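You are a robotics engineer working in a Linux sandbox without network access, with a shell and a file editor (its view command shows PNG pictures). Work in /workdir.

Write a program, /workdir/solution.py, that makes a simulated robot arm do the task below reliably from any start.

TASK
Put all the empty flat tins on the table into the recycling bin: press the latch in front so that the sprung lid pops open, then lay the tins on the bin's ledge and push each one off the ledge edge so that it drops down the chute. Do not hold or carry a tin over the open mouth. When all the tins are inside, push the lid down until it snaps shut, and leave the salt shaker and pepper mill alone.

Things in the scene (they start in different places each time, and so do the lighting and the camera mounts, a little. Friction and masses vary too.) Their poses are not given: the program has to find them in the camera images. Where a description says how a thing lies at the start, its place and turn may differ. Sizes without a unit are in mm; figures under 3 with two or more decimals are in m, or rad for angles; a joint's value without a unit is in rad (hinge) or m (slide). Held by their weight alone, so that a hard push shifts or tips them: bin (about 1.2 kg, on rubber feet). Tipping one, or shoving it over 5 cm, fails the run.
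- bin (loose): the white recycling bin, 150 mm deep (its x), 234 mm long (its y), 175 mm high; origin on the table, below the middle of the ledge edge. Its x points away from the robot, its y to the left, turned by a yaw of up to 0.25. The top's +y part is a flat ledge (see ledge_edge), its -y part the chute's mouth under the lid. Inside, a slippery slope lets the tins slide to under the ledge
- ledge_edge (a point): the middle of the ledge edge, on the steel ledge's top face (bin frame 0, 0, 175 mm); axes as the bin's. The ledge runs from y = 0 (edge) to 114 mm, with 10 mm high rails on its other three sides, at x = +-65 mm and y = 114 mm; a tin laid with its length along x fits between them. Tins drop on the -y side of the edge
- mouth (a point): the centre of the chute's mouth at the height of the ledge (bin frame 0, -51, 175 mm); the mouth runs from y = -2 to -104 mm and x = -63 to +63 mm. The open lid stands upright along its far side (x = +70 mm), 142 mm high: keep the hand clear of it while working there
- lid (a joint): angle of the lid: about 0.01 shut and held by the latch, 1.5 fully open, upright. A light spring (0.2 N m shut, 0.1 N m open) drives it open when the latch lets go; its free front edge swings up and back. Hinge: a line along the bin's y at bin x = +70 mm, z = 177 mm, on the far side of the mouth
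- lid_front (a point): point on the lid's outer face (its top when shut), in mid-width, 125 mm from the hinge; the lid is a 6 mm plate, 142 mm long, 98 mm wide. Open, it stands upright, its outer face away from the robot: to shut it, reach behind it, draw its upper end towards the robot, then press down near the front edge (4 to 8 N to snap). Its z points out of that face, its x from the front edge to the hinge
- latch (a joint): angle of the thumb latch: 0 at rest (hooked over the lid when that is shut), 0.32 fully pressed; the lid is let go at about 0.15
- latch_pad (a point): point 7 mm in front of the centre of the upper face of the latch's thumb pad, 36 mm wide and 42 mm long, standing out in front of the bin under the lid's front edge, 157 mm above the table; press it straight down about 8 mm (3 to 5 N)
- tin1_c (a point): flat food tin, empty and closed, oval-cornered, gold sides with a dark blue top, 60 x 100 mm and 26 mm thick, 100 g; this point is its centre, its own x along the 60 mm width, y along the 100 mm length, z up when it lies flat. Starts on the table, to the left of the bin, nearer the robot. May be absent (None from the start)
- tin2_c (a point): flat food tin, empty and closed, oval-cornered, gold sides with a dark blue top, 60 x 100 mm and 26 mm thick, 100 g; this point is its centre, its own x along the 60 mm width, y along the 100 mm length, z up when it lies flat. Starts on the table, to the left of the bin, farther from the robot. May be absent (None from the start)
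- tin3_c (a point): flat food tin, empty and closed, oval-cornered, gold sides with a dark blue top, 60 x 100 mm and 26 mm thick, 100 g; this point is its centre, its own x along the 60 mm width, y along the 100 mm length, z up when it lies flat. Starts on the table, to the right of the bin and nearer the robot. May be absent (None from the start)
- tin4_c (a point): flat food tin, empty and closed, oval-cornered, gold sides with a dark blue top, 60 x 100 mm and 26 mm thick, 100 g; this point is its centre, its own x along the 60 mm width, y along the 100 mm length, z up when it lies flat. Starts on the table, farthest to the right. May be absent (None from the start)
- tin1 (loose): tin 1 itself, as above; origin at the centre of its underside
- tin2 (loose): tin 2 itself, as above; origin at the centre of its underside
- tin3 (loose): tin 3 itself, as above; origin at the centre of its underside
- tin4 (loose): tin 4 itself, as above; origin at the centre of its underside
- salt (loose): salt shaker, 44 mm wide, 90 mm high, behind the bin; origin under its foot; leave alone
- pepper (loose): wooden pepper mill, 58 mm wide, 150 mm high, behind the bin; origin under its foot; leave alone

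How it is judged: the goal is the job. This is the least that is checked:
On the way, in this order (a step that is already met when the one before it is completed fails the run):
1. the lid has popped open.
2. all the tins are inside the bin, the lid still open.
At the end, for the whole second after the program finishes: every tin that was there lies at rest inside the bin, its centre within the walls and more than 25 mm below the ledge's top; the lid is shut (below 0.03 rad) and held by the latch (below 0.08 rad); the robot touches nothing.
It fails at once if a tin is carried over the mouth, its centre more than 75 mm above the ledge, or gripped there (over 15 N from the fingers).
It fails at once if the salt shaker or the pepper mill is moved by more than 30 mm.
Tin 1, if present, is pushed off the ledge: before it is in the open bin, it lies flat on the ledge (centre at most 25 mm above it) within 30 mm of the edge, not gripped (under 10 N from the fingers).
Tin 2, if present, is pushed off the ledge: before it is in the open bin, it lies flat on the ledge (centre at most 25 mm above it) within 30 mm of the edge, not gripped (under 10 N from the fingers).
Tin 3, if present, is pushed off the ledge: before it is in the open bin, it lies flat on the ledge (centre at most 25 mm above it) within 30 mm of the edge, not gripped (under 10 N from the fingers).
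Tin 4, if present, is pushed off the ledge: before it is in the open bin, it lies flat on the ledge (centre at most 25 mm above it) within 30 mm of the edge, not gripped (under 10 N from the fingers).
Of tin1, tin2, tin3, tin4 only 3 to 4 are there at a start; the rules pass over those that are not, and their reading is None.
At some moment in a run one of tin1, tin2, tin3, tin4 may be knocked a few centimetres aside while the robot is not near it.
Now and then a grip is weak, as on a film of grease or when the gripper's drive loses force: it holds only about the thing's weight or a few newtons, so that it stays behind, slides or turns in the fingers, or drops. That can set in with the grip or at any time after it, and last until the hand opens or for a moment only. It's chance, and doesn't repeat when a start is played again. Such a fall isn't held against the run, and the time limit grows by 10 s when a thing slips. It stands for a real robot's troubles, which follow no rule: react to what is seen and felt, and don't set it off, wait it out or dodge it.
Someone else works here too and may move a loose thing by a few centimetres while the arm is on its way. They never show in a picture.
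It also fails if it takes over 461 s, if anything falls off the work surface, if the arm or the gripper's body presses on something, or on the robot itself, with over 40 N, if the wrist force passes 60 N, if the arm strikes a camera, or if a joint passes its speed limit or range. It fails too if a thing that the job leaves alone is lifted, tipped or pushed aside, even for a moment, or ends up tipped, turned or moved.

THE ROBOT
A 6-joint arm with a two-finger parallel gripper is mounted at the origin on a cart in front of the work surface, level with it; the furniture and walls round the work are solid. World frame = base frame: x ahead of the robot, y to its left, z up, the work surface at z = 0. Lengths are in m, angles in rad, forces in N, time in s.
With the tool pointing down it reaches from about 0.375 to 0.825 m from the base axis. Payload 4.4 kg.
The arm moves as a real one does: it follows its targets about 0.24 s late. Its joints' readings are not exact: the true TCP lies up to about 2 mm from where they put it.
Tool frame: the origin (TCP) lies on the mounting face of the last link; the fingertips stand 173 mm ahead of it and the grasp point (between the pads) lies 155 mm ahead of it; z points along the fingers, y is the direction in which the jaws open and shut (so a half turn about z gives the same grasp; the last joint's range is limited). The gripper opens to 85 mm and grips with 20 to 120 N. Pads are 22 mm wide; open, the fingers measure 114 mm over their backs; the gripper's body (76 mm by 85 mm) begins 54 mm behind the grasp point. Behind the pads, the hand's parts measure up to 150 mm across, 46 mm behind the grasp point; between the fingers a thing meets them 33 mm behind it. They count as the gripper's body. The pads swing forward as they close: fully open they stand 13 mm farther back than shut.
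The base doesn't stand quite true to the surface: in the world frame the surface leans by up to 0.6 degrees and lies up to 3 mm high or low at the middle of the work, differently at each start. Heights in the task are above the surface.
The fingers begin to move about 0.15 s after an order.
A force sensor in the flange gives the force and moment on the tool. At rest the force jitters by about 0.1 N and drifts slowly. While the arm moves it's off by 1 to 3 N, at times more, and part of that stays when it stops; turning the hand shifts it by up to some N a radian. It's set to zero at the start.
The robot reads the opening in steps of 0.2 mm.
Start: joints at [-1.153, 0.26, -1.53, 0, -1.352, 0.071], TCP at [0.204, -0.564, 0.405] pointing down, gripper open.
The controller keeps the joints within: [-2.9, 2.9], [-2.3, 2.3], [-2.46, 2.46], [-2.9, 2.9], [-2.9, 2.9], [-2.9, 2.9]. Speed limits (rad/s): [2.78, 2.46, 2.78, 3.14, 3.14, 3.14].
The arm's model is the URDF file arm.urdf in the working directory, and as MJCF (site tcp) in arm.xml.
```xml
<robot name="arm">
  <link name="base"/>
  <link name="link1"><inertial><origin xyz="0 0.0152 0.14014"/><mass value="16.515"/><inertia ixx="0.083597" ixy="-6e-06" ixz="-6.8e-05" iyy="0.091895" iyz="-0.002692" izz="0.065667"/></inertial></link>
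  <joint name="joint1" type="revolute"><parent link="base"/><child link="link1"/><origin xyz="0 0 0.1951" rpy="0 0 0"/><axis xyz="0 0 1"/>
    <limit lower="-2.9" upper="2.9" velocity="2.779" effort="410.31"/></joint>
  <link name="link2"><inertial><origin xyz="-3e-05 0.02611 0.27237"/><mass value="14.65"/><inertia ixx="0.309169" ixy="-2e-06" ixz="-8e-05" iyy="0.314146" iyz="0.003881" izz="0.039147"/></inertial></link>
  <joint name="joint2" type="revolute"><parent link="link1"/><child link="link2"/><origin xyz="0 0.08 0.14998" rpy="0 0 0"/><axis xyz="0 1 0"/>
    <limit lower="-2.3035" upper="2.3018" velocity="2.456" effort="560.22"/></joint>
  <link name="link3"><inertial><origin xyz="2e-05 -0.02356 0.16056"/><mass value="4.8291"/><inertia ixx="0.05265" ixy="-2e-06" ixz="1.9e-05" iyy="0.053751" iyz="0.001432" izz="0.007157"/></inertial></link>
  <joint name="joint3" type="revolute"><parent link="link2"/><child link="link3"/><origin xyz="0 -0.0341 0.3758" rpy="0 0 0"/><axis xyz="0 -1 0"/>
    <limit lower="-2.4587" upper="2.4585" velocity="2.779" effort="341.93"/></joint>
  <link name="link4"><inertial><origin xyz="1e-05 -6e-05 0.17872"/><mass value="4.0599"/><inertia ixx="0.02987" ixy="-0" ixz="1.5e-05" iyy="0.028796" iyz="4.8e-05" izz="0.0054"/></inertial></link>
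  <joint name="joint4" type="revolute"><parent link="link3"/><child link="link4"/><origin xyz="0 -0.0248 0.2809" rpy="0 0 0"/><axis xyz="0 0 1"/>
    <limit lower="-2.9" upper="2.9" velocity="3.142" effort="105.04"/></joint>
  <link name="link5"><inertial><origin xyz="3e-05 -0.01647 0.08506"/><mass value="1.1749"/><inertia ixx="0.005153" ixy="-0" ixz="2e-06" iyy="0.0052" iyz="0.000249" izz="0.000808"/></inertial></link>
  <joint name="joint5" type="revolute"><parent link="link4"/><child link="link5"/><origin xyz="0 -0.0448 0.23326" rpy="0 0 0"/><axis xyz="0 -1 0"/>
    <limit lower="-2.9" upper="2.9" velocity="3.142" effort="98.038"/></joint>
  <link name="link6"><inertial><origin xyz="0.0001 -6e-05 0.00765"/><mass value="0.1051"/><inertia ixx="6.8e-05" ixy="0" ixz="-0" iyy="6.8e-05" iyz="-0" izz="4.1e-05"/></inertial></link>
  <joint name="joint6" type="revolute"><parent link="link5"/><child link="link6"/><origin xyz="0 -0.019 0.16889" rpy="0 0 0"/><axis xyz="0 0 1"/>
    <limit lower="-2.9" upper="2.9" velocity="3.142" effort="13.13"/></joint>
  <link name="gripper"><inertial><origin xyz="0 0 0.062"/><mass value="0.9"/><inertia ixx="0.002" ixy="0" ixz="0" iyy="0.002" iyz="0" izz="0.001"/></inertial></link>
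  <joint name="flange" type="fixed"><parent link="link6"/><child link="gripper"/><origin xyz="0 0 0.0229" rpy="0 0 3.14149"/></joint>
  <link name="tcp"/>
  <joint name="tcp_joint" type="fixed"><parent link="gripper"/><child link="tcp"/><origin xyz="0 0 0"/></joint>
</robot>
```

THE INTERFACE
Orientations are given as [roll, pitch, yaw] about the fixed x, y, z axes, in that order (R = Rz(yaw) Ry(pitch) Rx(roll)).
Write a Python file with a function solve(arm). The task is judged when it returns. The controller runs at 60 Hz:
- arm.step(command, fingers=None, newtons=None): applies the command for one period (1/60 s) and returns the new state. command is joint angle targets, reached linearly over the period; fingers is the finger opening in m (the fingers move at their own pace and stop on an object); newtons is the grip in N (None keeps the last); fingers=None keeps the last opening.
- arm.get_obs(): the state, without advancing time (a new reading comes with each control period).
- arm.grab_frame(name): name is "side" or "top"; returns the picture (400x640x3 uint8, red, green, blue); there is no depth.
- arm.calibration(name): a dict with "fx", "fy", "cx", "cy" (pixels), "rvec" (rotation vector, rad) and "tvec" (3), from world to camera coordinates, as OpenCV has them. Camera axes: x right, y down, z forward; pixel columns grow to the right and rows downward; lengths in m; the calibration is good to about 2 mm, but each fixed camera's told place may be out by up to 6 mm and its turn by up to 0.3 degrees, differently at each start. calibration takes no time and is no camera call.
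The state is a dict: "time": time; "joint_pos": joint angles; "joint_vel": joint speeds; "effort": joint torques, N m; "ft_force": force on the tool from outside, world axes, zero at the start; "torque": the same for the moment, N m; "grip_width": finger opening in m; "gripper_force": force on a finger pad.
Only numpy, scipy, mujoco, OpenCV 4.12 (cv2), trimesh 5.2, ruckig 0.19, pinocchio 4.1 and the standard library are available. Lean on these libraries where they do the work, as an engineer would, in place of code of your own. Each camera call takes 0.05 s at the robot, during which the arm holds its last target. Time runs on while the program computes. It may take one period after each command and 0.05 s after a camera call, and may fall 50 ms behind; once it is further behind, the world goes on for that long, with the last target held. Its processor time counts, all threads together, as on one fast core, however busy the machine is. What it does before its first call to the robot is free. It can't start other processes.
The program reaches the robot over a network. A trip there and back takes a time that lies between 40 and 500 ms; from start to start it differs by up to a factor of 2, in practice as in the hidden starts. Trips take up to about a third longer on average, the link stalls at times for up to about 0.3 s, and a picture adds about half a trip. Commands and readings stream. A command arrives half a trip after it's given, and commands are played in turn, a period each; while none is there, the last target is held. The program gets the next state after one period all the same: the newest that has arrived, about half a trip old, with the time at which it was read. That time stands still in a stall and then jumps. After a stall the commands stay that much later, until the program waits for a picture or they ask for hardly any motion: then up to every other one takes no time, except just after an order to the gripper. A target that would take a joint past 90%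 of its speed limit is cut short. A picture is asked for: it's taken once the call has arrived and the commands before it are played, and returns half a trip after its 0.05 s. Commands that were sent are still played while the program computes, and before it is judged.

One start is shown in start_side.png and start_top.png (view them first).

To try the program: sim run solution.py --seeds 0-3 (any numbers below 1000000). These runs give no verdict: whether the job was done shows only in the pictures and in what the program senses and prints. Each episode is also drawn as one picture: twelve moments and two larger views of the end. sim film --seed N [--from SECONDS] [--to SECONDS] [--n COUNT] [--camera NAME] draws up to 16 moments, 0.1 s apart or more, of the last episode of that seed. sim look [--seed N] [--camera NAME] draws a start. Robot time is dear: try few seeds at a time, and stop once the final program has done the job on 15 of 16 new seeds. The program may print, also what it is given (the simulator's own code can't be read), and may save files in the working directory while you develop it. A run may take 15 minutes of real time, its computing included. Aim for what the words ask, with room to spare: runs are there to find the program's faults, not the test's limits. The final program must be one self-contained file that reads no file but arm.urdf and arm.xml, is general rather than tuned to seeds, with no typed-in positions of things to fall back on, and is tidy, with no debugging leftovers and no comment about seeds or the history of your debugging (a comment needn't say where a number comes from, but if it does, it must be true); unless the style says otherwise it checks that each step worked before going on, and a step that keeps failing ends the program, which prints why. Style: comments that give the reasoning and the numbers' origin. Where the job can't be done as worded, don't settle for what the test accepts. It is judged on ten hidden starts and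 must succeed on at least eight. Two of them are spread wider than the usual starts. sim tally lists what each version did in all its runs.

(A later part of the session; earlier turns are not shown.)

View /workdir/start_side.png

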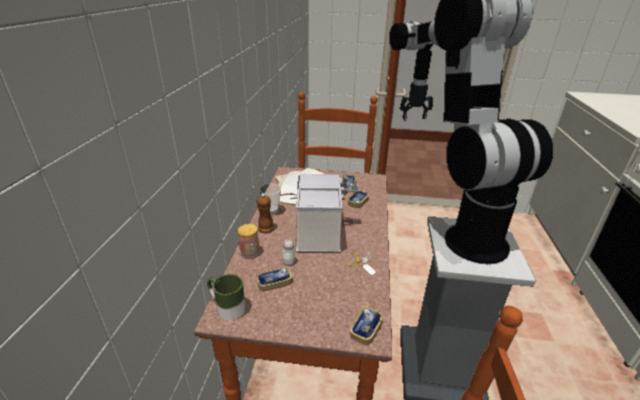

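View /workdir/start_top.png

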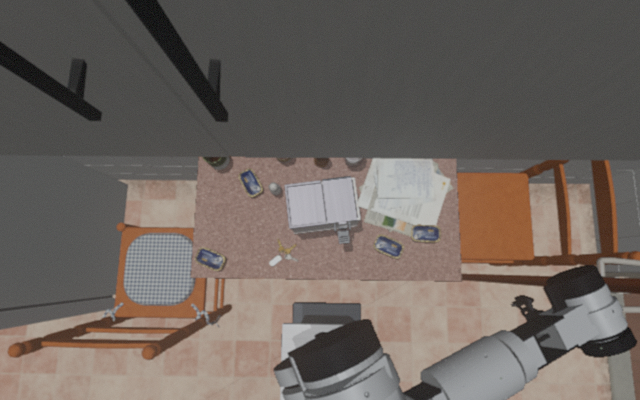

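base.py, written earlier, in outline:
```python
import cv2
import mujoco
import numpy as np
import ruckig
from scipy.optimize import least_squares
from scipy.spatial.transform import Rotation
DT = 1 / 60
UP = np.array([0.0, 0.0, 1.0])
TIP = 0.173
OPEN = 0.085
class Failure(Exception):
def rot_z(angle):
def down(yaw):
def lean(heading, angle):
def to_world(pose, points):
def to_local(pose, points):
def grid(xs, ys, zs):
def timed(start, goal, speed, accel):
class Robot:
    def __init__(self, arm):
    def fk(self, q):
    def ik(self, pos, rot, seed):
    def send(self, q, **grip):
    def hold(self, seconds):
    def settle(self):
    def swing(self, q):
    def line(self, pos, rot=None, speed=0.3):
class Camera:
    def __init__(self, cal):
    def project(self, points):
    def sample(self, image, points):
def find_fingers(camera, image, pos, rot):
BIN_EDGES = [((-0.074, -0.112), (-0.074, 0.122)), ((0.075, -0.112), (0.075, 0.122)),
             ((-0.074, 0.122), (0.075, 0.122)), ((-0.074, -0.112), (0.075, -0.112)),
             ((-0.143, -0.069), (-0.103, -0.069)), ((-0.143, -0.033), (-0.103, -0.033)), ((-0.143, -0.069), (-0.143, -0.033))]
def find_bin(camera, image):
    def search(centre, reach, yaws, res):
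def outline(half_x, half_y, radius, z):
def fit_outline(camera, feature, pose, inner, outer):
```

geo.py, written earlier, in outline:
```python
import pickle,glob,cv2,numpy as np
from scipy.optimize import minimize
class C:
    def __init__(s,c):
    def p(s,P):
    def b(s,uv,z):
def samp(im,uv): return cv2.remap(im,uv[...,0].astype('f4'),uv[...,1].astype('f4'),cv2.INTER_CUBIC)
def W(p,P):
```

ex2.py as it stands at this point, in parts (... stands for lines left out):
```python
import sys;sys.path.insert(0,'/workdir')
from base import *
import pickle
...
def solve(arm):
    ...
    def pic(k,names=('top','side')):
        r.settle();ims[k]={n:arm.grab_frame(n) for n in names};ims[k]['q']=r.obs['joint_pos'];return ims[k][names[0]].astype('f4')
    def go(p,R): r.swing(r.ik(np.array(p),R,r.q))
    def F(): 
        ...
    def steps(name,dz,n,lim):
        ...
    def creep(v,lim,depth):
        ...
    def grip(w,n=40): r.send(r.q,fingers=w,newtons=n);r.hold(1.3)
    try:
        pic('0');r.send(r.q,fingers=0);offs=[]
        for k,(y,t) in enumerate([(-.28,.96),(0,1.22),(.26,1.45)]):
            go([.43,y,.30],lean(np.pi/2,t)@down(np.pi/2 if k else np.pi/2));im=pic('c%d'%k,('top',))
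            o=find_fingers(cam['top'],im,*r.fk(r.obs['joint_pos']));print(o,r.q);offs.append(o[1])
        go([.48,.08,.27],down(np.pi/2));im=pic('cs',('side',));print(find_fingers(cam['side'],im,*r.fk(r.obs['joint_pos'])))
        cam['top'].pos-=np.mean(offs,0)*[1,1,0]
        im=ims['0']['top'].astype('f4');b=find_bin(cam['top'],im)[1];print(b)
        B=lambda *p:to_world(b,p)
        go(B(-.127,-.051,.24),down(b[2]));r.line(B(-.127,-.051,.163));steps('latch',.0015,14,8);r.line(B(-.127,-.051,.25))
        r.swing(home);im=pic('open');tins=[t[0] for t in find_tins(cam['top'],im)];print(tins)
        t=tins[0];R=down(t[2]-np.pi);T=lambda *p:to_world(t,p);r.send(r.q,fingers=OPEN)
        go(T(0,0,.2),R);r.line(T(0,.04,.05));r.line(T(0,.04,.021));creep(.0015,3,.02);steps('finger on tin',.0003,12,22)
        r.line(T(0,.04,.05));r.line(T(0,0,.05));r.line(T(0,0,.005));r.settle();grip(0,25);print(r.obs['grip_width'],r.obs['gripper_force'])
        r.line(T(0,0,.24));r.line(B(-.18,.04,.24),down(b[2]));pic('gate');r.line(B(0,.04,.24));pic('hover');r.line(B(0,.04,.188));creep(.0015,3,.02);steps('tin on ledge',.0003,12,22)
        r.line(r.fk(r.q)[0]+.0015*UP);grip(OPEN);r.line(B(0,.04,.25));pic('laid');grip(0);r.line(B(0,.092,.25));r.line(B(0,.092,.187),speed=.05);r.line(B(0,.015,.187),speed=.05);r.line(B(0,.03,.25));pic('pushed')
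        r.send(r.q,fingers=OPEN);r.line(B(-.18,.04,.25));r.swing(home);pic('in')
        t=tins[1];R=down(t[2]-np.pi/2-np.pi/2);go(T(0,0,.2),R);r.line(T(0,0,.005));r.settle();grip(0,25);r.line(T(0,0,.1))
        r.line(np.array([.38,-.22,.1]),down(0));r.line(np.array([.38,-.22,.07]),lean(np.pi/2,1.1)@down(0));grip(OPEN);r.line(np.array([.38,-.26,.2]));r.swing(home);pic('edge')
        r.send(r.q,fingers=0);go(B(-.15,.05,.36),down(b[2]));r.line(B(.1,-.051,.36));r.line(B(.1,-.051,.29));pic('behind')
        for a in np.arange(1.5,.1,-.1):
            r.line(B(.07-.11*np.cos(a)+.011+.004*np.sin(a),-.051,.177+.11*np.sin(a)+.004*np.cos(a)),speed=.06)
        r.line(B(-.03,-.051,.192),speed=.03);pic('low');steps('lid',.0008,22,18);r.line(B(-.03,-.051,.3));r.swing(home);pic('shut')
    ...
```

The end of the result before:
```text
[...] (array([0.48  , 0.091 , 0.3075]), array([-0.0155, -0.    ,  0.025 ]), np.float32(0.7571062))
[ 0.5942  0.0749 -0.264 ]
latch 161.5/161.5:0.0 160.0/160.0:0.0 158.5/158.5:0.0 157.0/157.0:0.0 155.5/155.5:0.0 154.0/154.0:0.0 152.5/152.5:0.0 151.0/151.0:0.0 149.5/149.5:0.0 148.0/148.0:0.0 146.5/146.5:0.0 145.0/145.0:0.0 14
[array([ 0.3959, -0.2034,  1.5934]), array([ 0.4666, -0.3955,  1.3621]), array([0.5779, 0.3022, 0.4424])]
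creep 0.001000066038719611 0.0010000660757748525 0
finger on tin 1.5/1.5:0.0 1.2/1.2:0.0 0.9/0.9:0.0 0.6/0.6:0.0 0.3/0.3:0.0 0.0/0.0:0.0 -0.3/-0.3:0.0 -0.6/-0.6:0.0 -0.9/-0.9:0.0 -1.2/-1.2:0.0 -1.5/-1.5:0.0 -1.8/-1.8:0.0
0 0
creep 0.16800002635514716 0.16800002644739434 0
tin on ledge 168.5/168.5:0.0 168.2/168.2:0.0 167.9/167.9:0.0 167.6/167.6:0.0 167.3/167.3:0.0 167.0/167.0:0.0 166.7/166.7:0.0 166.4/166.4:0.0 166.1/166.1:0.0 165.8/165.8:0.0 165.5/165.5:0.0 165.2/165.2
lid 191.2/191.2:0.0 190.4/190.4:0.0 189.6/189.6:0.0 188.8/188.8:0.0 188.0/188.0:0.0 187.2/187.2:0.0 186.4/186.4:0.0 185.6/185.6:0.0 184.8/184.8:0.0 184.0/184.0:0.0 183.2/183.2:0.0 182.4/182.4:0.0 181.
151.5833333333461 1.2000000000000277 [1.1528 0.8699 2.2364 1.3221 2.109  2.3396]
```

```bash
cd /workdir; time sim run ex2.py --seeds 0; python - <<'E'
import pickle,cv2,numpy as np
from base import *
ims,cal,pos,b=pickle.load(open('data/ex2.pkl','rb'))
ks=[k for k in ['open','gate','hover','laid','pushed','in','edge','behind','low','shut'] if k in ims]
z=lambda m,f:cv2.resize(m,None,fx=f,fy=f,interpolation=2)
r=[np.hstack([z(ims[k]['top'][150:290,240:420],3),z(ims[k]['side'][130:270,250:390],3)]) for k in ks]
if len(r)%2:r.append(r[-1])
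cv2.imwrite('pics/a.png',np.vstack([np.hstack(r[i:i+2]) for i in range(0,len(r),2)])[...,::-1])
cv2.imwrite('pics/b.png',np.hstack([ims[k]['top'] for k in('c0','c1','c2')])[...,::-1])
E
```

View /workdir/pics/a.png

View /workdir/pics/b.png

```text
seed 0: stopped at 60.09 s: the force at the wrist passed 60 N (60.09 s, 0.23 s of it while the program computed)
  peaks (forces smoothed over 0.04 s; joint_speed as a share of its limit): {'wrist_N': 60.03, 'joint_speed': 0.43}; upsets: ['tin2 knocked at 49.5 s']
  printed:
    (array([ 0.4299, -0.3045,  0.3305]), array([ 0.0035, -0.0012,  0.0009]), np.float32(0.94549066)) [-0.8904  0.6374 -1.1297  0.6438 -2.109  -2.3396]
    (array([ 0.4301, -0.0316,  0.3235]), array([ 0.0045, -0.0005,  0.0002]), np.float32(0.94136983)) [-0.6418  0.3079 -1.7315  0.9305 -1.9245 -2.2753]
    (array([0.4302, 0.2238, 0.3154]), array([ 0.006 ,  0.0005, -0.0001]), np.float32(0.9463284)) [-0.2454  0.2098 -2.0336  1.3221 -1.6846 -2.2724]
    (array([0.4797, 0.0909, 0.3069]), array([ 0.021 , -0.    ,  0.0015]), np.float32(0.7340215))
    [ 0.5982  0.0831 -0.264 ]
    latch 161.5/160.9:0.8 160.0/160.9:0.6 158.5/158.0:1.4 157.0/157.7:1.5 155.5/155.1:2.8 154.0/154.2:3.0 152.5/152.6:4.2 151.0/152.0:3.4 149.5/150.2:15.7
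    [array([ 0.4   , -0.1949,  1.5934]), array([ 0.4704, -0.3874,  1.3597]), array([0.5822, 0.3106, 0.4466])]
    creep 0.01332506603873317 0.014478605813291606 23.042550531150013
seed 0 drawn, picture: /workdir/pics/film_14_0.png
1 run

real	1m29.189s
user	0m0.037s
sys	0m0.009s
```

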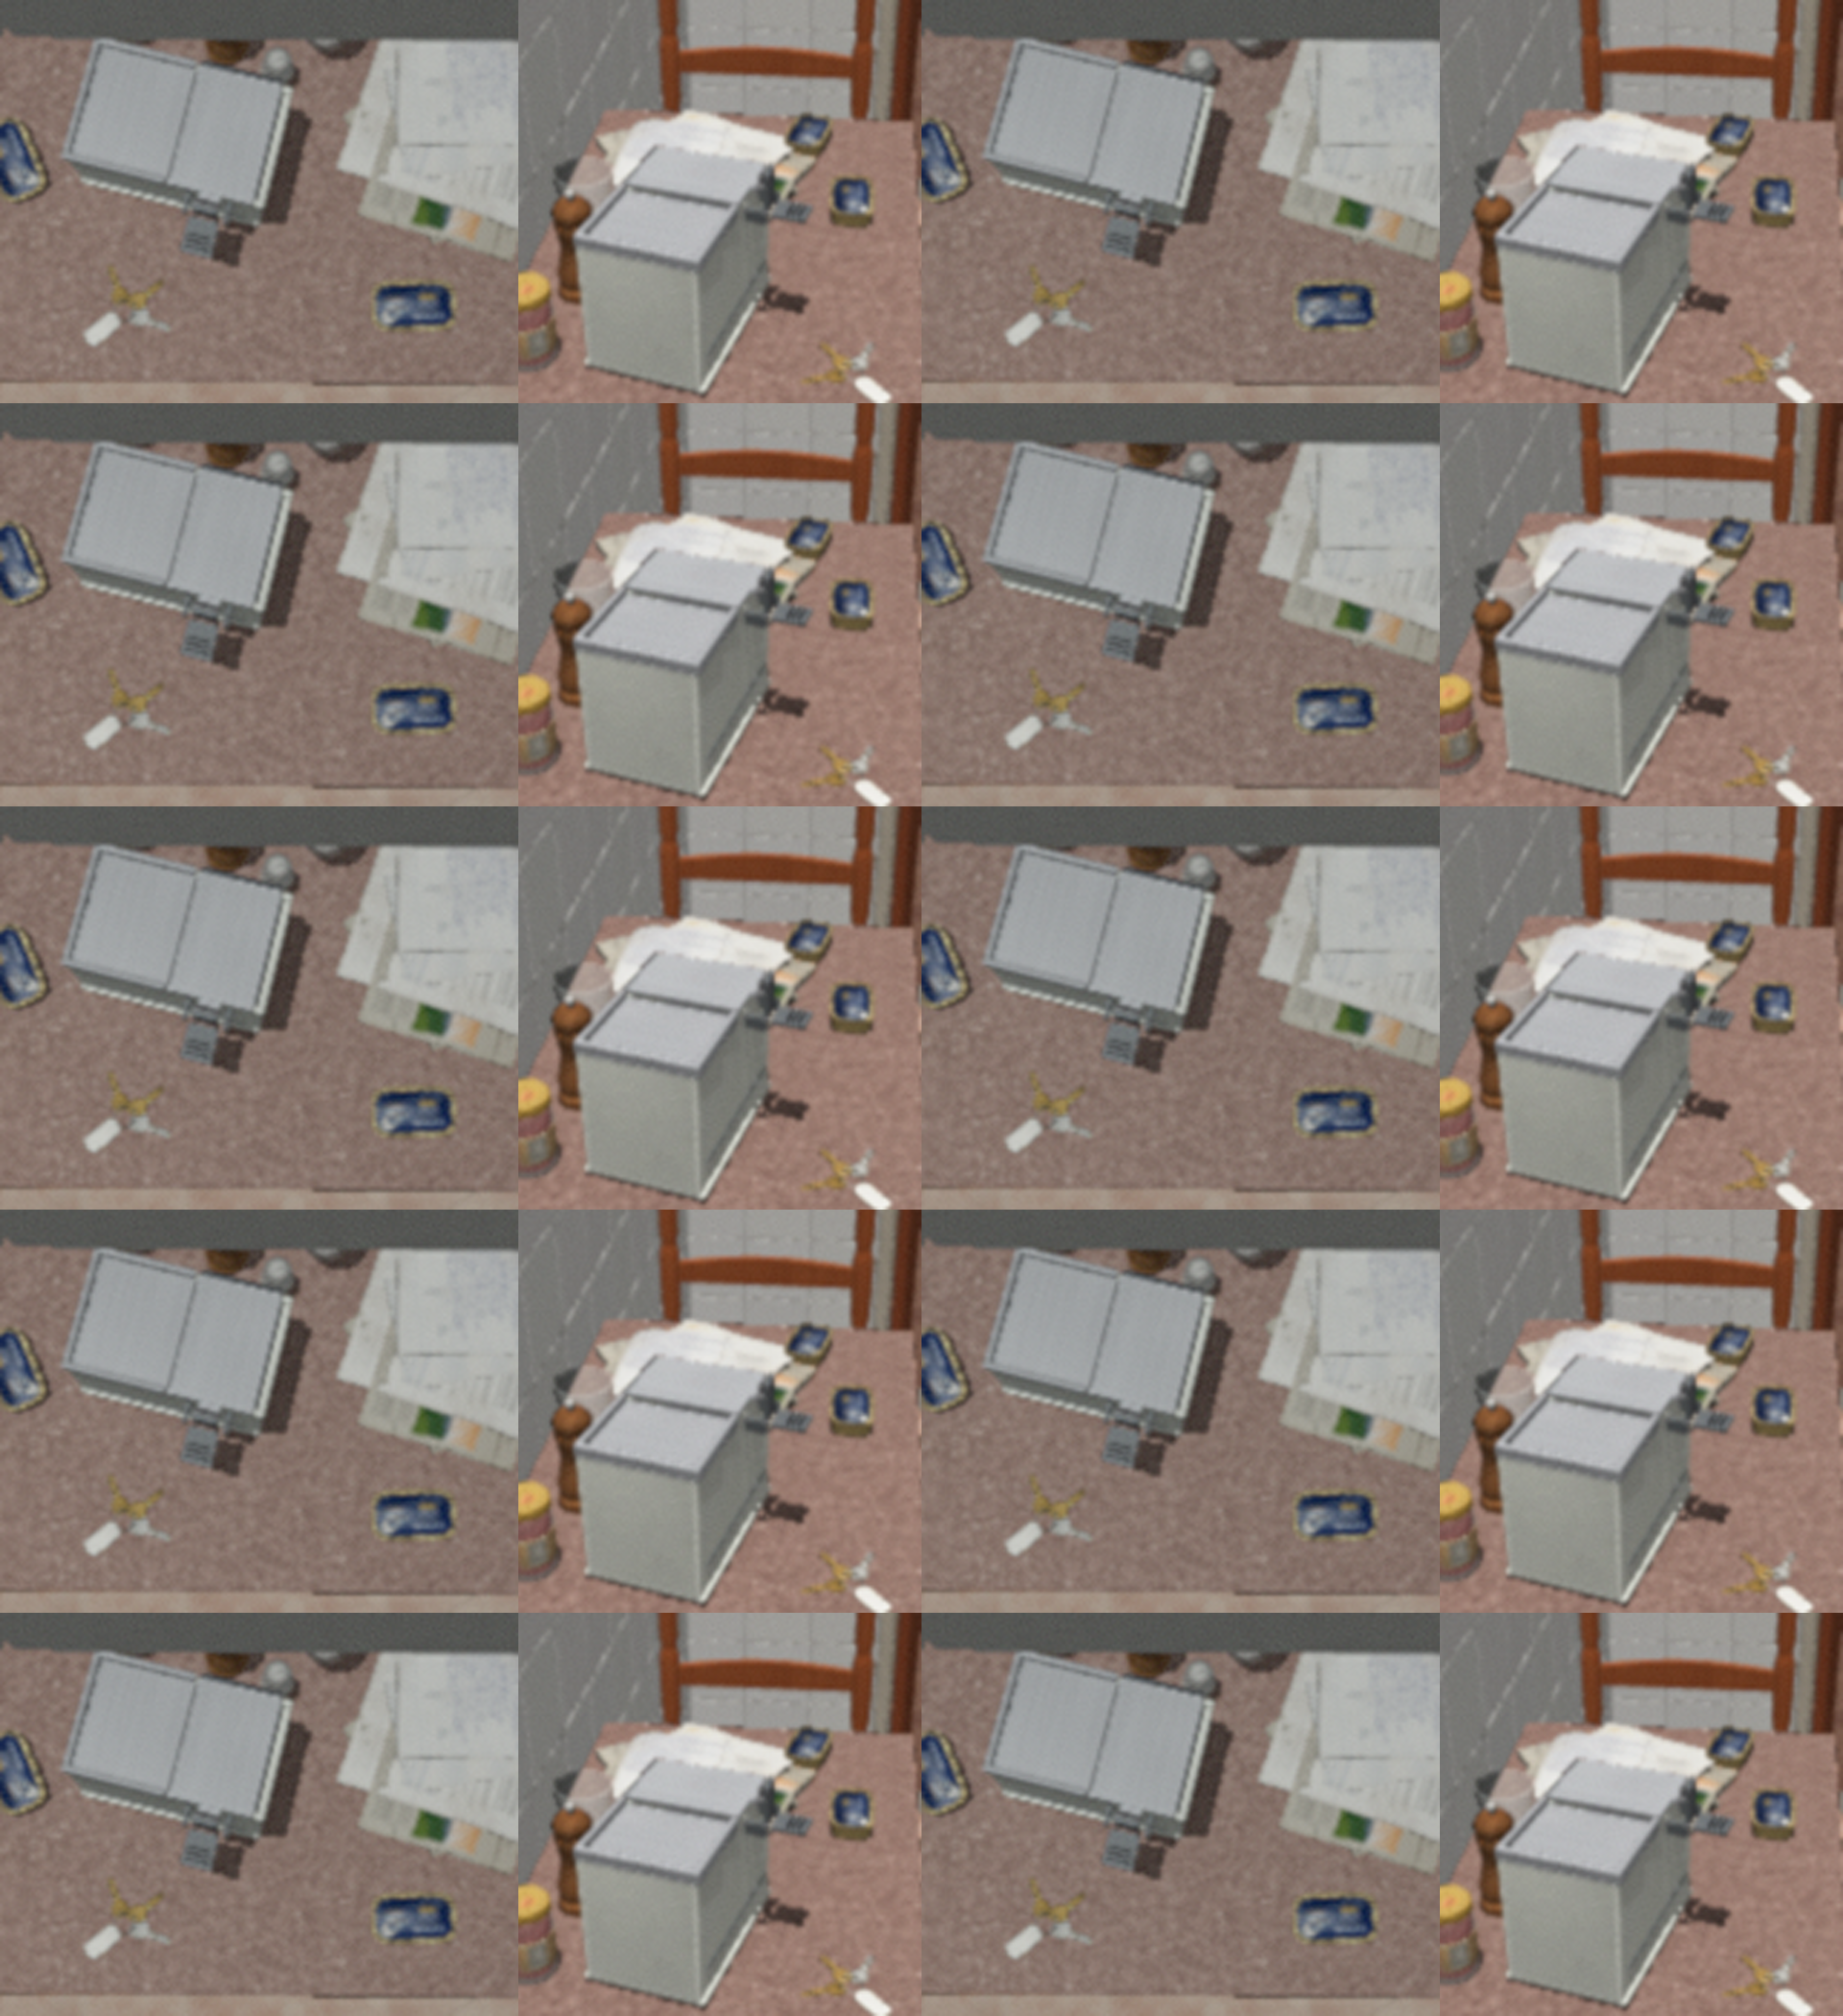

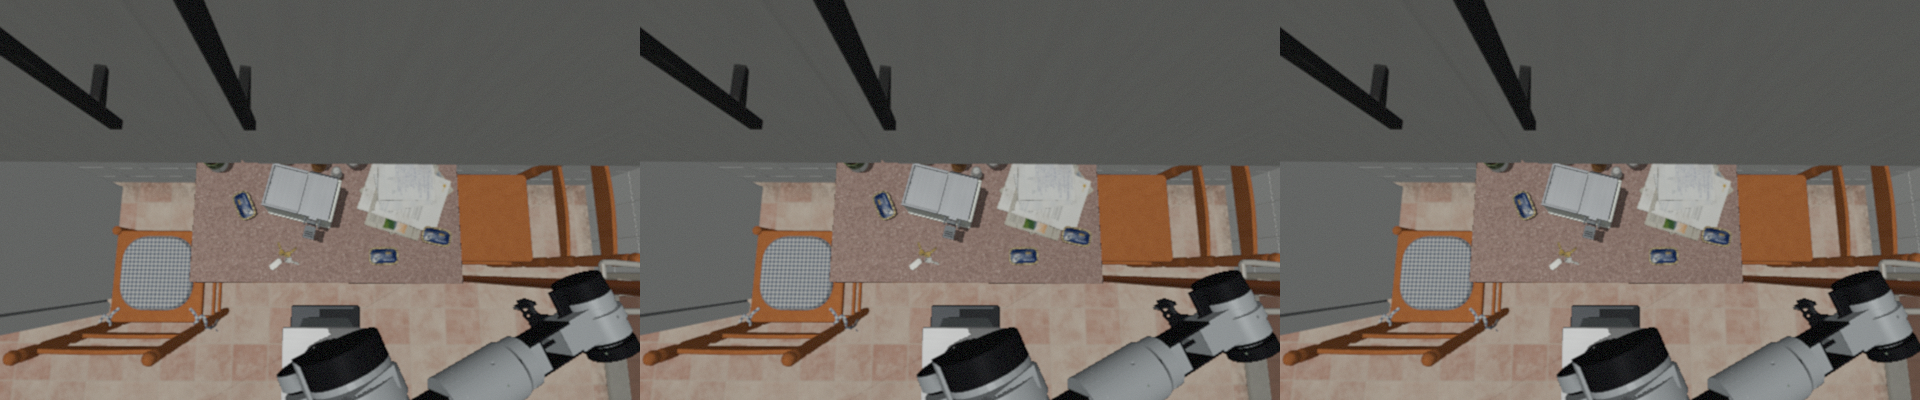

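```bash
cd /workdir; python - <<'E'
s=open('ex2.py').read()
s=s.replace("ims[k]['q']=r.obs['joint_pos'];","ims[k]['q']=r.obs['joint_pos'];pickle.dump(ims[k],open('data/e2_%s.pkl'%k,'wb'));")
a=s.index("    def steps");b=s.index("    def grip")
s=s[:a]+'''    def creep(name,v,lim,depth):
        r.settle();f0=F();p,R=r.fk(r.q);L=[]
        def lg():L.append((r.fk(r.q)[0][2]*1e3,r.fk(r.obs['joint_pos'])[0][2]*1e3,r.obs['ft_force'][2]-f0[2]))
        for i in range(int(depth/v*60)):
            p=p-v/60*UP;r.send(r.ik(p,R,r.q));lg()
            if r.obs['ft_force'][2]-f0[2]>lim:break
        m=r.fk(r.obs['joint_pos'])[0]
        for i in range(60):r.send(r.ik(p+min(1,(i+1)/6)*(m+.003*UP-p),R,r.q));lg()
        print(name,' '.join('%.1f/%.1f:%.1f'%o for o in L[::8]),'peak',max(l[2] for l in L))
'''+s[b:]
s=s.replace("steps('latch',.0015,14,8)","creep('latch',.002,8,.02)")
s=s.replace("r.line(T(0,.04,.05));r.line(T(0,.04,.021));creep(.0015,3,.02);steps('finger on tin',.0003,12,22)","pass").replace("r.line(T(0,.04,.05));","")
s=s.replace("creep(.0015,3,.02);steps('tin on ledge',.0003,12,22)","creep('ledge',.0015,20,.016)").replace("r.line(r.fk(r.q)[0]+.0015*UP);","").replace("grip(0,25)","grip(0,20)")
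s=s.replace("steps('lid',.0008,22,18)","creep('lid',.0015,14,.018)")
s=s.replace("enumerate([(-.28,.96),(0,1.22),(.26,1.45)])","enumerate([(-.28,.96),(.26,1.45)])")
s=s.replace("    finally:\n","    finally:\n        pass\n#").replace("print(b)","print(b);pickle.dump(({n:arm.calibration(n) for n in cam},cam['top'].pos,b),open('data/ex2.pkl','wb'))")
open('ex2.py','w').write(s)
E
time sim run ex2.py --seeds 0; python - <<'E'
import pickle,cv2,numpy as np
L=lambda k:pickle.load(open('data/e2_%s.pkl'%k,'rb'))
import os
ks=[k for k in ['open','gate','hover','laid','pushed','in','edge','behind','low','shut'] if os.path.exists('data/e2_%s.pkl'%k)]
z=lambda m,f:cv2.resize(m,None,fx=f,fy=f,interpolation=2)
r=[np.hstack([z(L(k)['top'][150:280,240:420],3),z(L(k)['side'][130:260,250:390],3)]) for k in ks]
if len(r)%2:r.append(r[-1])
cv2.imwrite('pics/a.png',np.vstack([np.hstack(r[i:i+2]) for i in range(0,len(r),2)])[...,::-1])
cv2.imwrite('pics/b.png',np.hstack([L('c0')['top'],L('c1')['top'],z(L('cs')['side'][110:210,270:370],4)])[...,::-1])
E
```

View /workdir/pics/a.png

View /workdir/pics/b.png

```text
seed 0: ran (127.51 s, 0.21 s of it while the program computed)
  peaks (forces smoothed over 0.04 s; joint_speed as a share of its limit): {'wrist_N': 34.0, 'joint_speed': 0.43}; upsets: ['tin2 knocked at 49.5 s']
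  printed:
    (array([ 0.4299, -0.3045,  0.3305]), array([ 0.0035, -0.0012,  0.0009]), np.float32(0.94549066)) [-0.8904  0.6374 -1.1297  0.6438 -2.109  -2.3396]
    (array([0.4302, 0.2239, 0.3157]), array([ 0.0055,  0.0005, -0.0001]), np.float32(0.9416494)) [-0.2454  0.2098 -2.0336  1.3221 -1.6846 -2.2724]
    (array([0.4799, 0.091 , 0.3072]), array([ 0.0205, -0.    ,  0.001 ]), np.float32(0.72263515))
    [ 0.5982  0.0831 -0.264 ]
    latch 163.0/163.3:-0.1 162.7/163.3:-0.0 162.4/163.3:-0.1 162.2/163.3:-0.1 161.9/163.2:-0.0 161.6/163.1:-0.4 161.4/163.0:-0.1 161.1/162.9:-0.6 160.8/162.4:-0.2 160.6/161.7:-0.1 160.3/161.3:-0.2 160.0/161.1:-0.0 159.8/161.0:0.9 159.5/160.9:1.3 159.2/160.7:1.7 159.0/160.2:1.5 158.7/159.7:1.4 158.4/159.5:1.5 158.2/159.3:1.6 157.9/159.1:1.5 157.6/159.0:1.6 157.4/158.8:1.7 157.1/158.2:1.7 156.8/157.8:2.1 156.6/157.6:2.0 156.3/157.5:1.8 156.0/157.3:1.8 155.8/157.2:1.6 155.5/157.0:2.5 155.2/156.3:2.4 155.0/156.0:2.4 154.7/155.8:2.8 154.4/155.7:2.8 154.2/155.5:3.0 153.9/155.4:3.0 153.6/154.9:3.4 153.4/154.3:3.2 153.1/154.2:2.9 152.8/154.0:3.3 152.6/153.9:3.4 152.3/153.8:3.7 152.0/153.5:3.7 151.8/153.0:3.9 151.5/152.5:4.5 151.2/152.4:4.5 151.0/152.2:4.2 150.7/152.1:4.5 150.4/152.0:4.8 150.2/151.5:4.7 149.9/150.9:5.0 149.6/150.7:7.1 150.8/150.6:8.5 153.6/150.5:10.0 153.6/150.4:11.0 153.6/150.3:12.2 153.6/150.3:11.9 153.6/150.3:12.4 153.6/150.3:12.0 153.6/150.3:12.2 peak 12.410068977341233
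    [array([ 0.4   , -0.195 ,  1.5934]), array([ 0.4705, -0.3872,  1.3621]), array([0.5823, 0.3104, 0.4424])]
    0.059535 19.6540604531765
    ledge 188.0/187.8:0.0 187.8/187.8:-0.0 187.6/187.8:-0.2 187.4/187.8:-0.1 187.2/187.7:0.0 187.0/187.6:0.2 186.8/187.6:0.2 186.6/187.5:-0.1 186.4/187.4:-0.3 186.2/187.3:-0.0 186.0/187.2:-0.1 185.8/187.0:-0.1 185.6/186.9:-0.1 185.4/186.8:-0.2 185.2/186.7:-0.3 185.0/186.6:-0.3 184.8/186.5:-0.4 184.6/186.4:-0.5 184.4/185.8:-0.2 184.2/184.9:-0.1 184.0/184.6:-0.6 183.8/184.5:-0.4 183.6/184.4:-0.3 183.4/184.3:0.0 183.2/184.2:0.1 183.0/184.1:-0.2 182.8/183.9:-0.2 182.6/183.9:0.1 182.4/183.4:-0.2 182.2/182.7:0.3 182.0/182.5:0.3 181.8/182.4:0.5 181.6/182.3:1.8 181.4/182.3:4.0 181.2/182.2:6.3 181.0/182.2:8.7 180.8/182.2:10.3 180.6/182.1:12.0 180.4/182.1:13.5 180.2/182.1:15.4 180.0/182.1:17.8 179.8/182.0:19.3 183.2/182.0:21.5 185.0/182.0:23.4 185.0/182.0:25.3 185.0/182.0:26.6 185.0/182.0:26.4 185.0/182.0:26.1 185.0/182.0:26.4 185.0/182.0:26.3 peak 26.689858728317642
    lid 192.0/191.7:-0.2 191.8/191.7:0.3 191.6/191.7:0.0 191.4/191.7:-0.2 191.2/191.7:0.2 191.0/191.7:-0.2 190.8/191.7:0.0 190.6/191.7:0.0 190.4/191.7:0.1 190.2/191.7:-0.0 190.0/191.7:-0.1 189.8/191.7:0.1 189.6/191.3:0.5 189.4/190.9:-1.8 189.2/190.9:-1.6 189.0/190.7:-1.3 188.8/189.9:-3.1 188.6/189.6:-3.2 188.4/189.6:-3.2 188.2/189.2:-4.3 188.0/188.8:-3.9 187.8/188.3:-4.2 187.6/188.3:-3.7 187.4/188.3:-3.7 187.2/188.3:-4.0 187.0/188.3:-4.0 186.8/188.0:-3.6 186.6/187.5:-3.3 186.4/187.3:-3.2 186.2/187.0:-2.9 186.0/186.6:-0.9 185.8/186.5:-1.0 185.6/186.6:-1.0 185.4/186.5:-1.0 185.2/186.5:-0.3 185.0/186.5:-0.2 184.8/186.0:3.9 184.6/185.9:4.7 184.4/185.5:8.2 184.2/185.2:10.1 184.0/185.2:10.3 183.8/185.2:10.3 183.6/185.2:10.3 183.4/185.2:10.4 183.2/185.0:11.9 186.2/184.7:14.8 187.8/184.7:14.6 187.8/184.7:14.6 187.8/184.7:14.9 187.8/184.7:14.7 187.8/184.7:14.8 187.8/184.7:14.7 187.8/184.7:14.8 peak 15.129978857286346
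seed 0 drawn, picture: /workdir/pics/film_15_0.png
1 run

real	3m0.595s
user	0m0.048s
sys	0m0.025s
```

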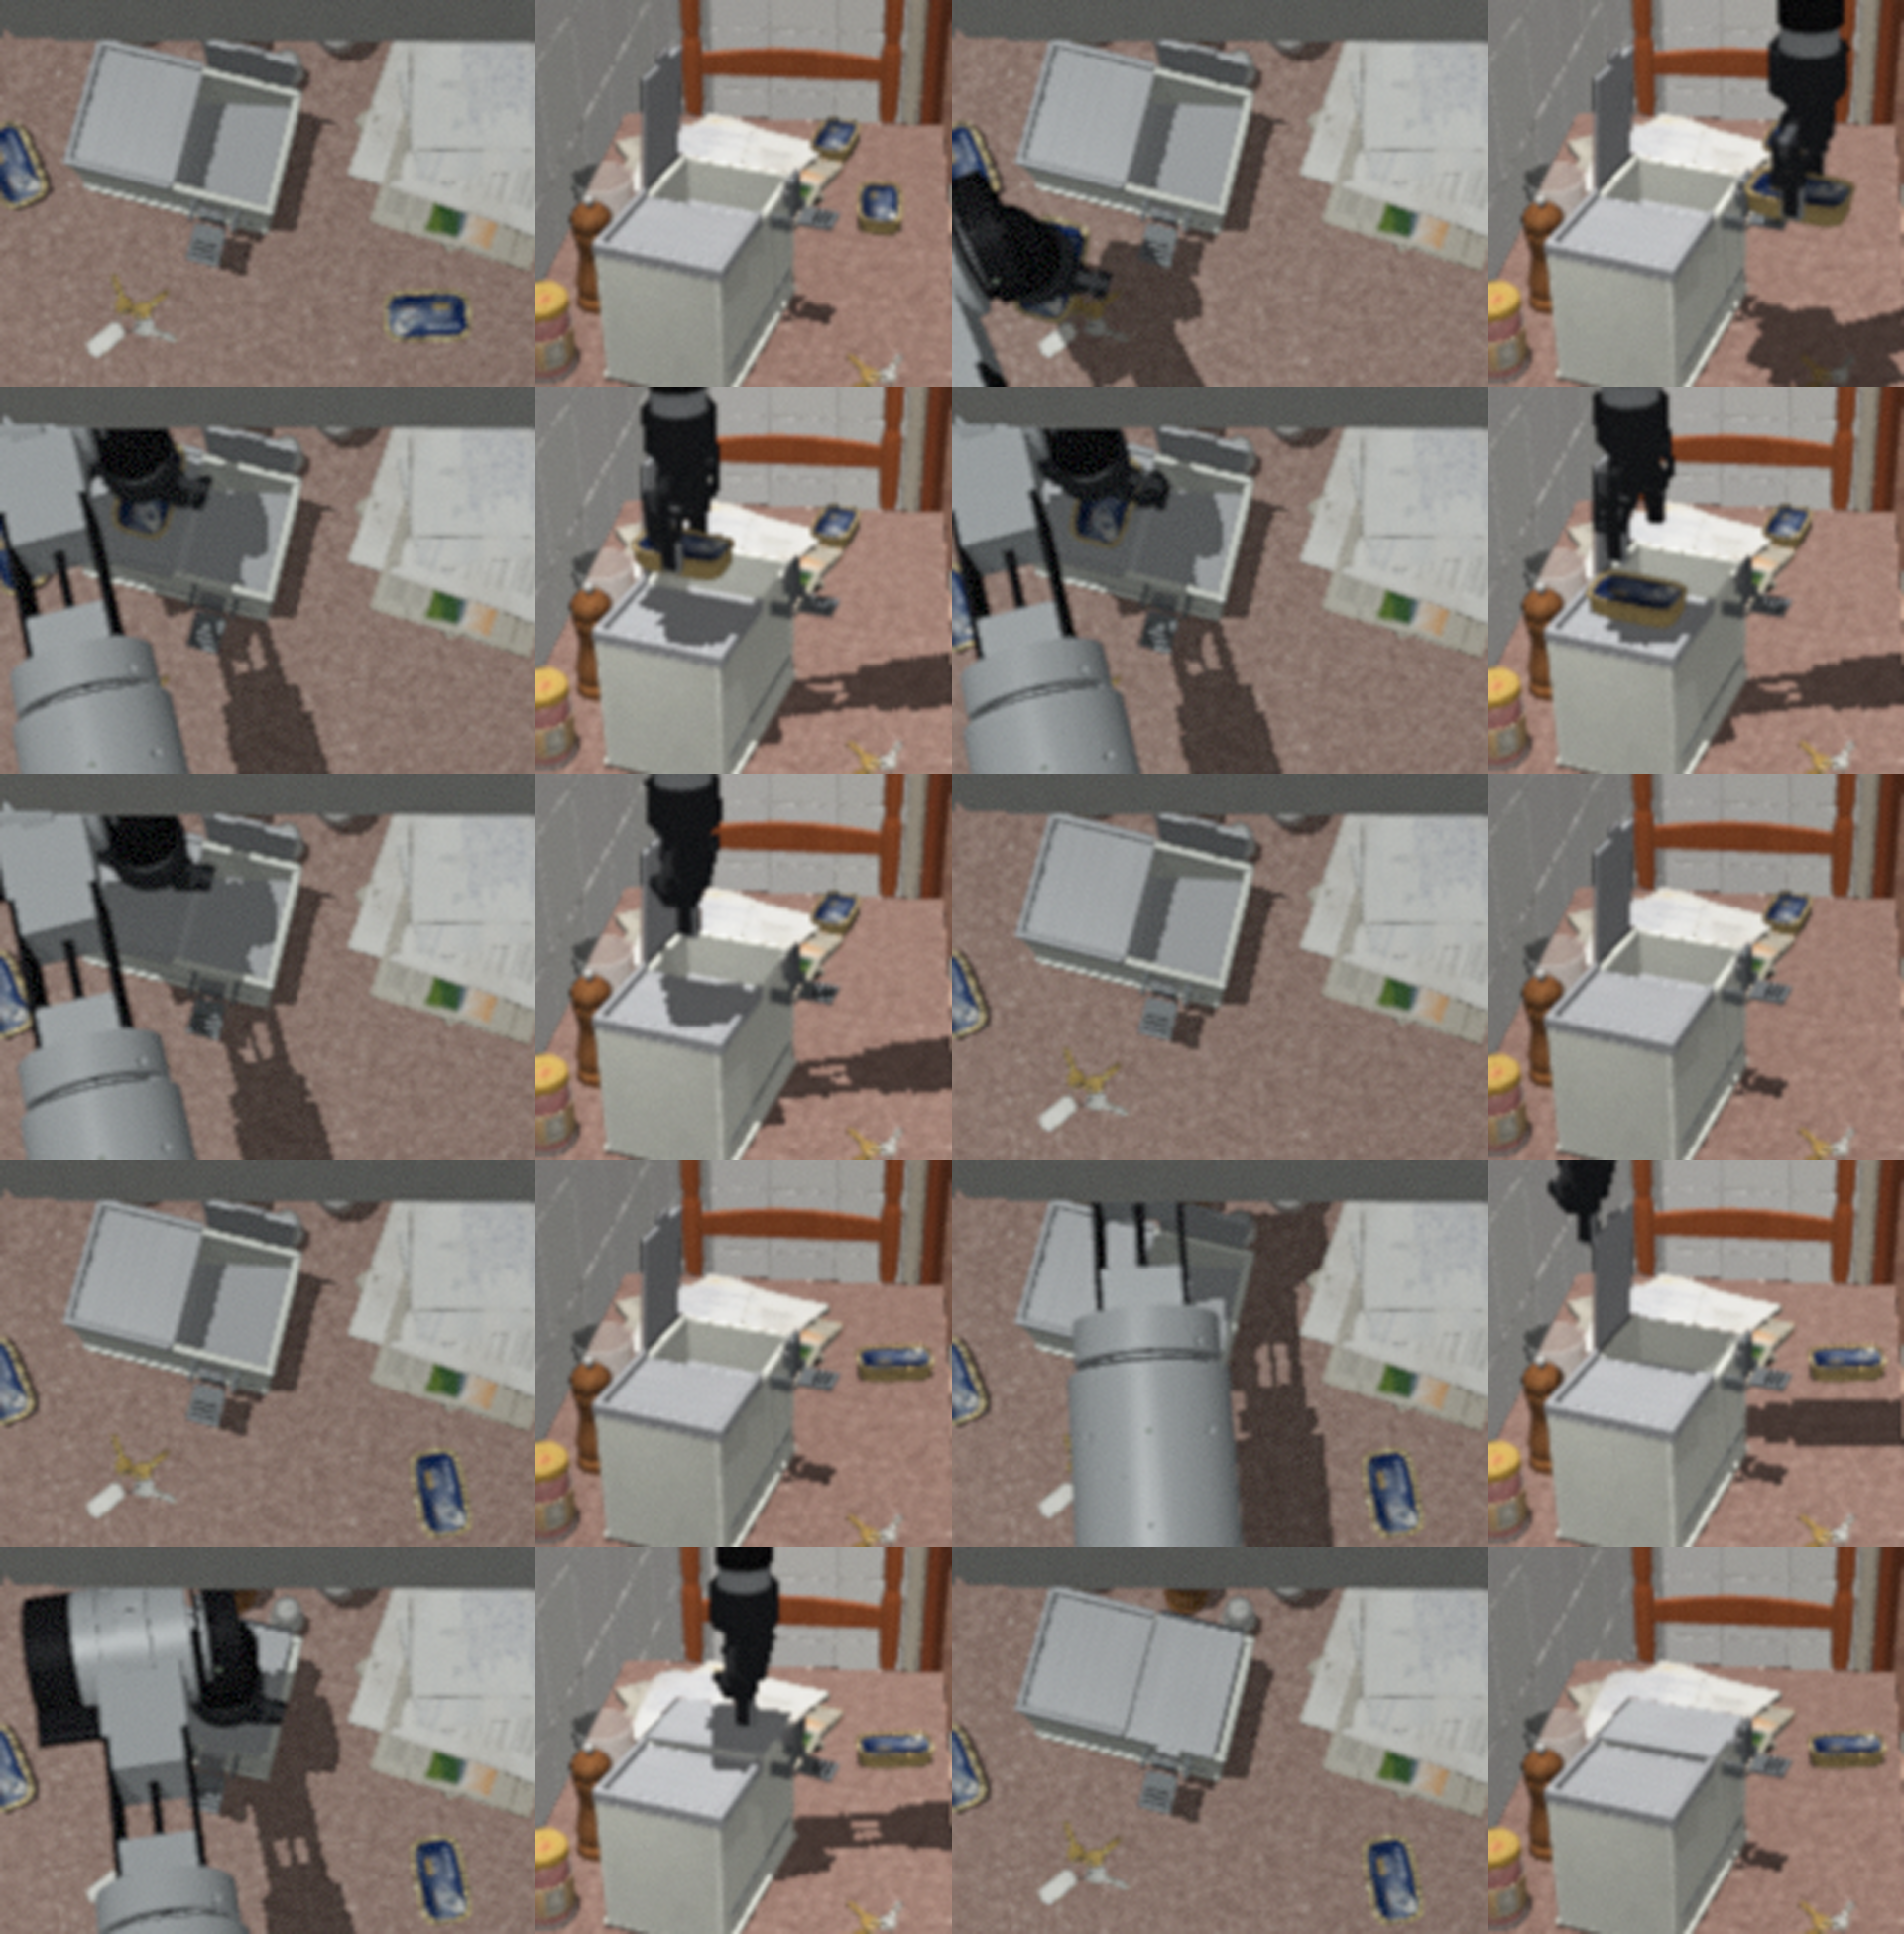

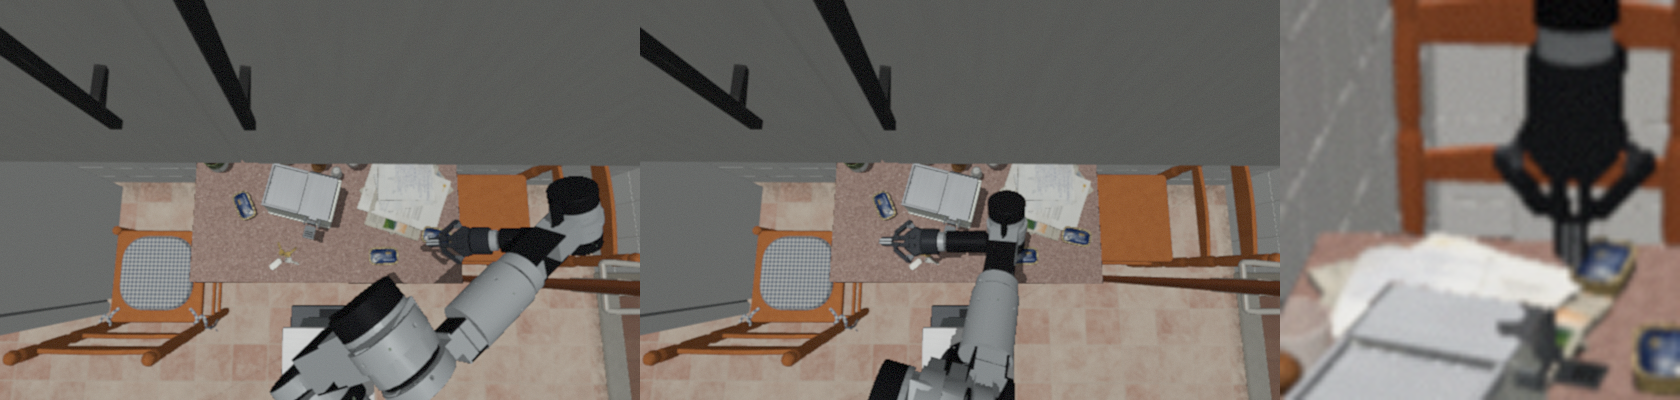

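```bash
cd /workdir; cat > t2.py <<'E'
from base import *
import geo,pickle
L=lambda k:pickle.load(open('data/e2_%s.pkl'%k,'rb'))
cal=pickle.load(open('data/ex2.pkl','rb'))[0]
items=[(d['cal']['top'],d['img']['top'][0]) for d in geo.D]+[(cal['top'],L(k)['top']) for k in('open','gate','shut')]
r=[]
for ca,im in items:
    c=Camera(ca);im=im.astype('f4');s,p=find_bin(c,im);print(s,p)
    m=c.sample(im,to_world(p,grid(np.arange(.1,-.16,-.0007),np.arange(.14,-.13,-.0007),[.18])[:,:,0]))
    r.append(m)
r.append(np.mean(r[:12],0))
for m in r:
    for x in (-.074,0,.075,.065):
        for y in (.122,.114,0,-.051,-.112):cv2.circle(m,(round((.14-y)/.0007),round((.1-x)/.0007)),1,(255,0,0),-1)
    cv2.circle(m,(round((.191)/.0007),round((.227)/.0007)),1,(255,0,0),-1)
cv2.imwrite('pics/a.png',np.vstack([np.hstack(r[i:i+4]) for i in range(0,16,4)]).astype('u1')[...,::-1])
c=geo.C(geo.D[1]['cal']['side']);print([c.b(u,0).round(3) for u in [(180+45/2,150+370/2),(180+437/2,150+405/2),(180+195/2,150+38/2),(180+413/2,150+42/2)]])
E
python t2.py
```

View /workdir/pics/a.png

```text
9.183397 [0.59184755 0.03710933 0.216     ]
9.756374 [ 0.60309021  0.08193231 -0.264     ]
9.278116 [ 0.57611802  0.01608384 -0.192     ]
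8.88382 [0.55196429 0.09995876 0.048     ]
10.316863 [ 0.54838953  0.13088903 -0.208     ]
10.469015 [ 0.58377951  0.01463681 -0.104     ]
9.172734 [ 0.55985817  0.09688295 -0.048     ]
9.460639 [ 0.58532893  0.17764749 -0.128     ]
11.30795 [0.57611072 0.13713188 0.152     ]
11.121724 [0.62851938 0.06526968 0.128     ]
8.972881 [ 0.61847737  0.02383046 -0.176     ]
10.386334 [ 0.58816587  0.01654105 -0.232     ]
10.102567 [ 0.60411235  0.08577465 -0.256     ]
10.224368 [ 0.60335115  0.08289767 -0.264     ]
9.749552 [ 0.60335115  0.08289767 -0.264     ]
[array([0.81 , 0.517, 0.   ]), array([0.303, 0.511, 0.   ]), array([ 0.823, -0.439,  0.   ]), array([ 0.307, -0.471,  0.   ])]
```

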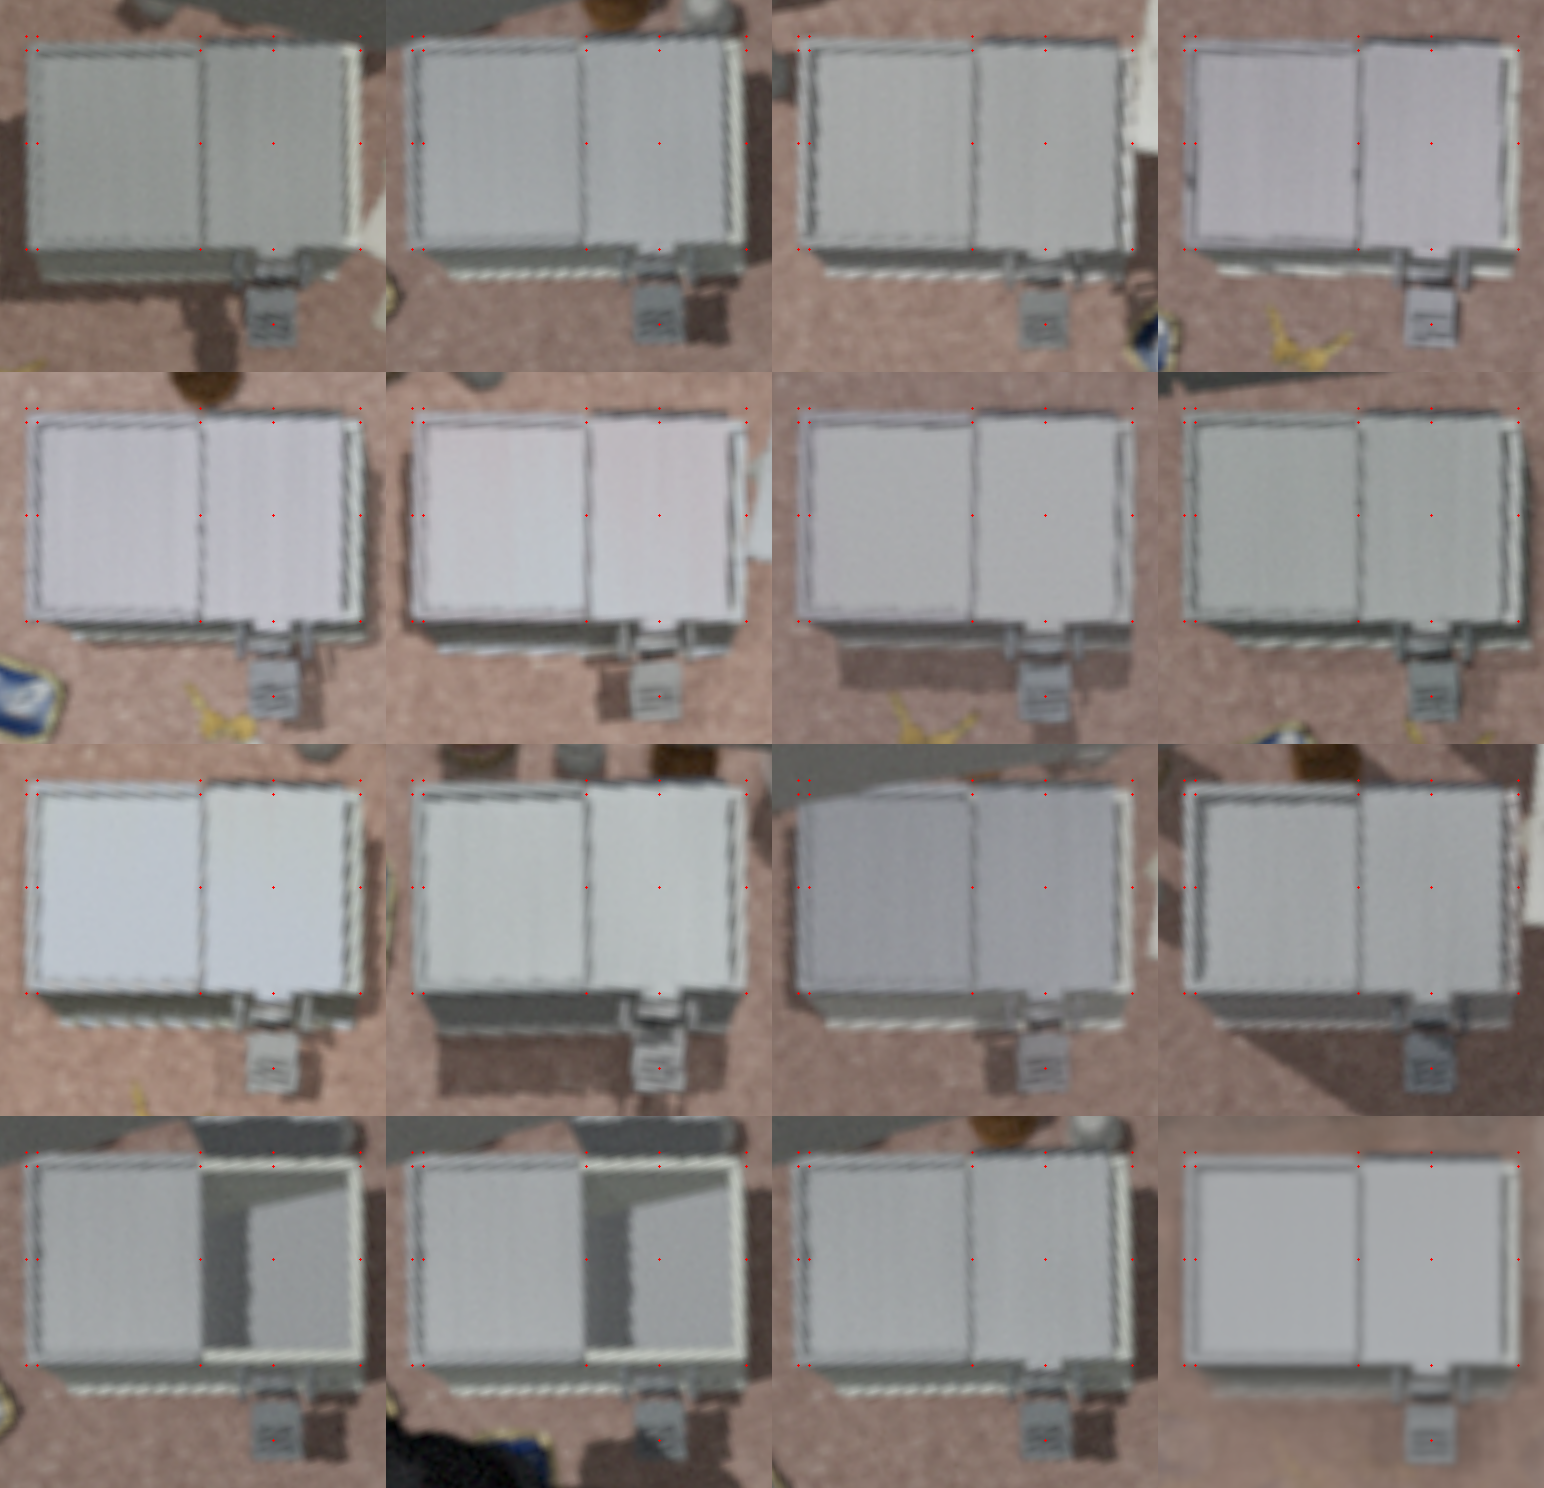

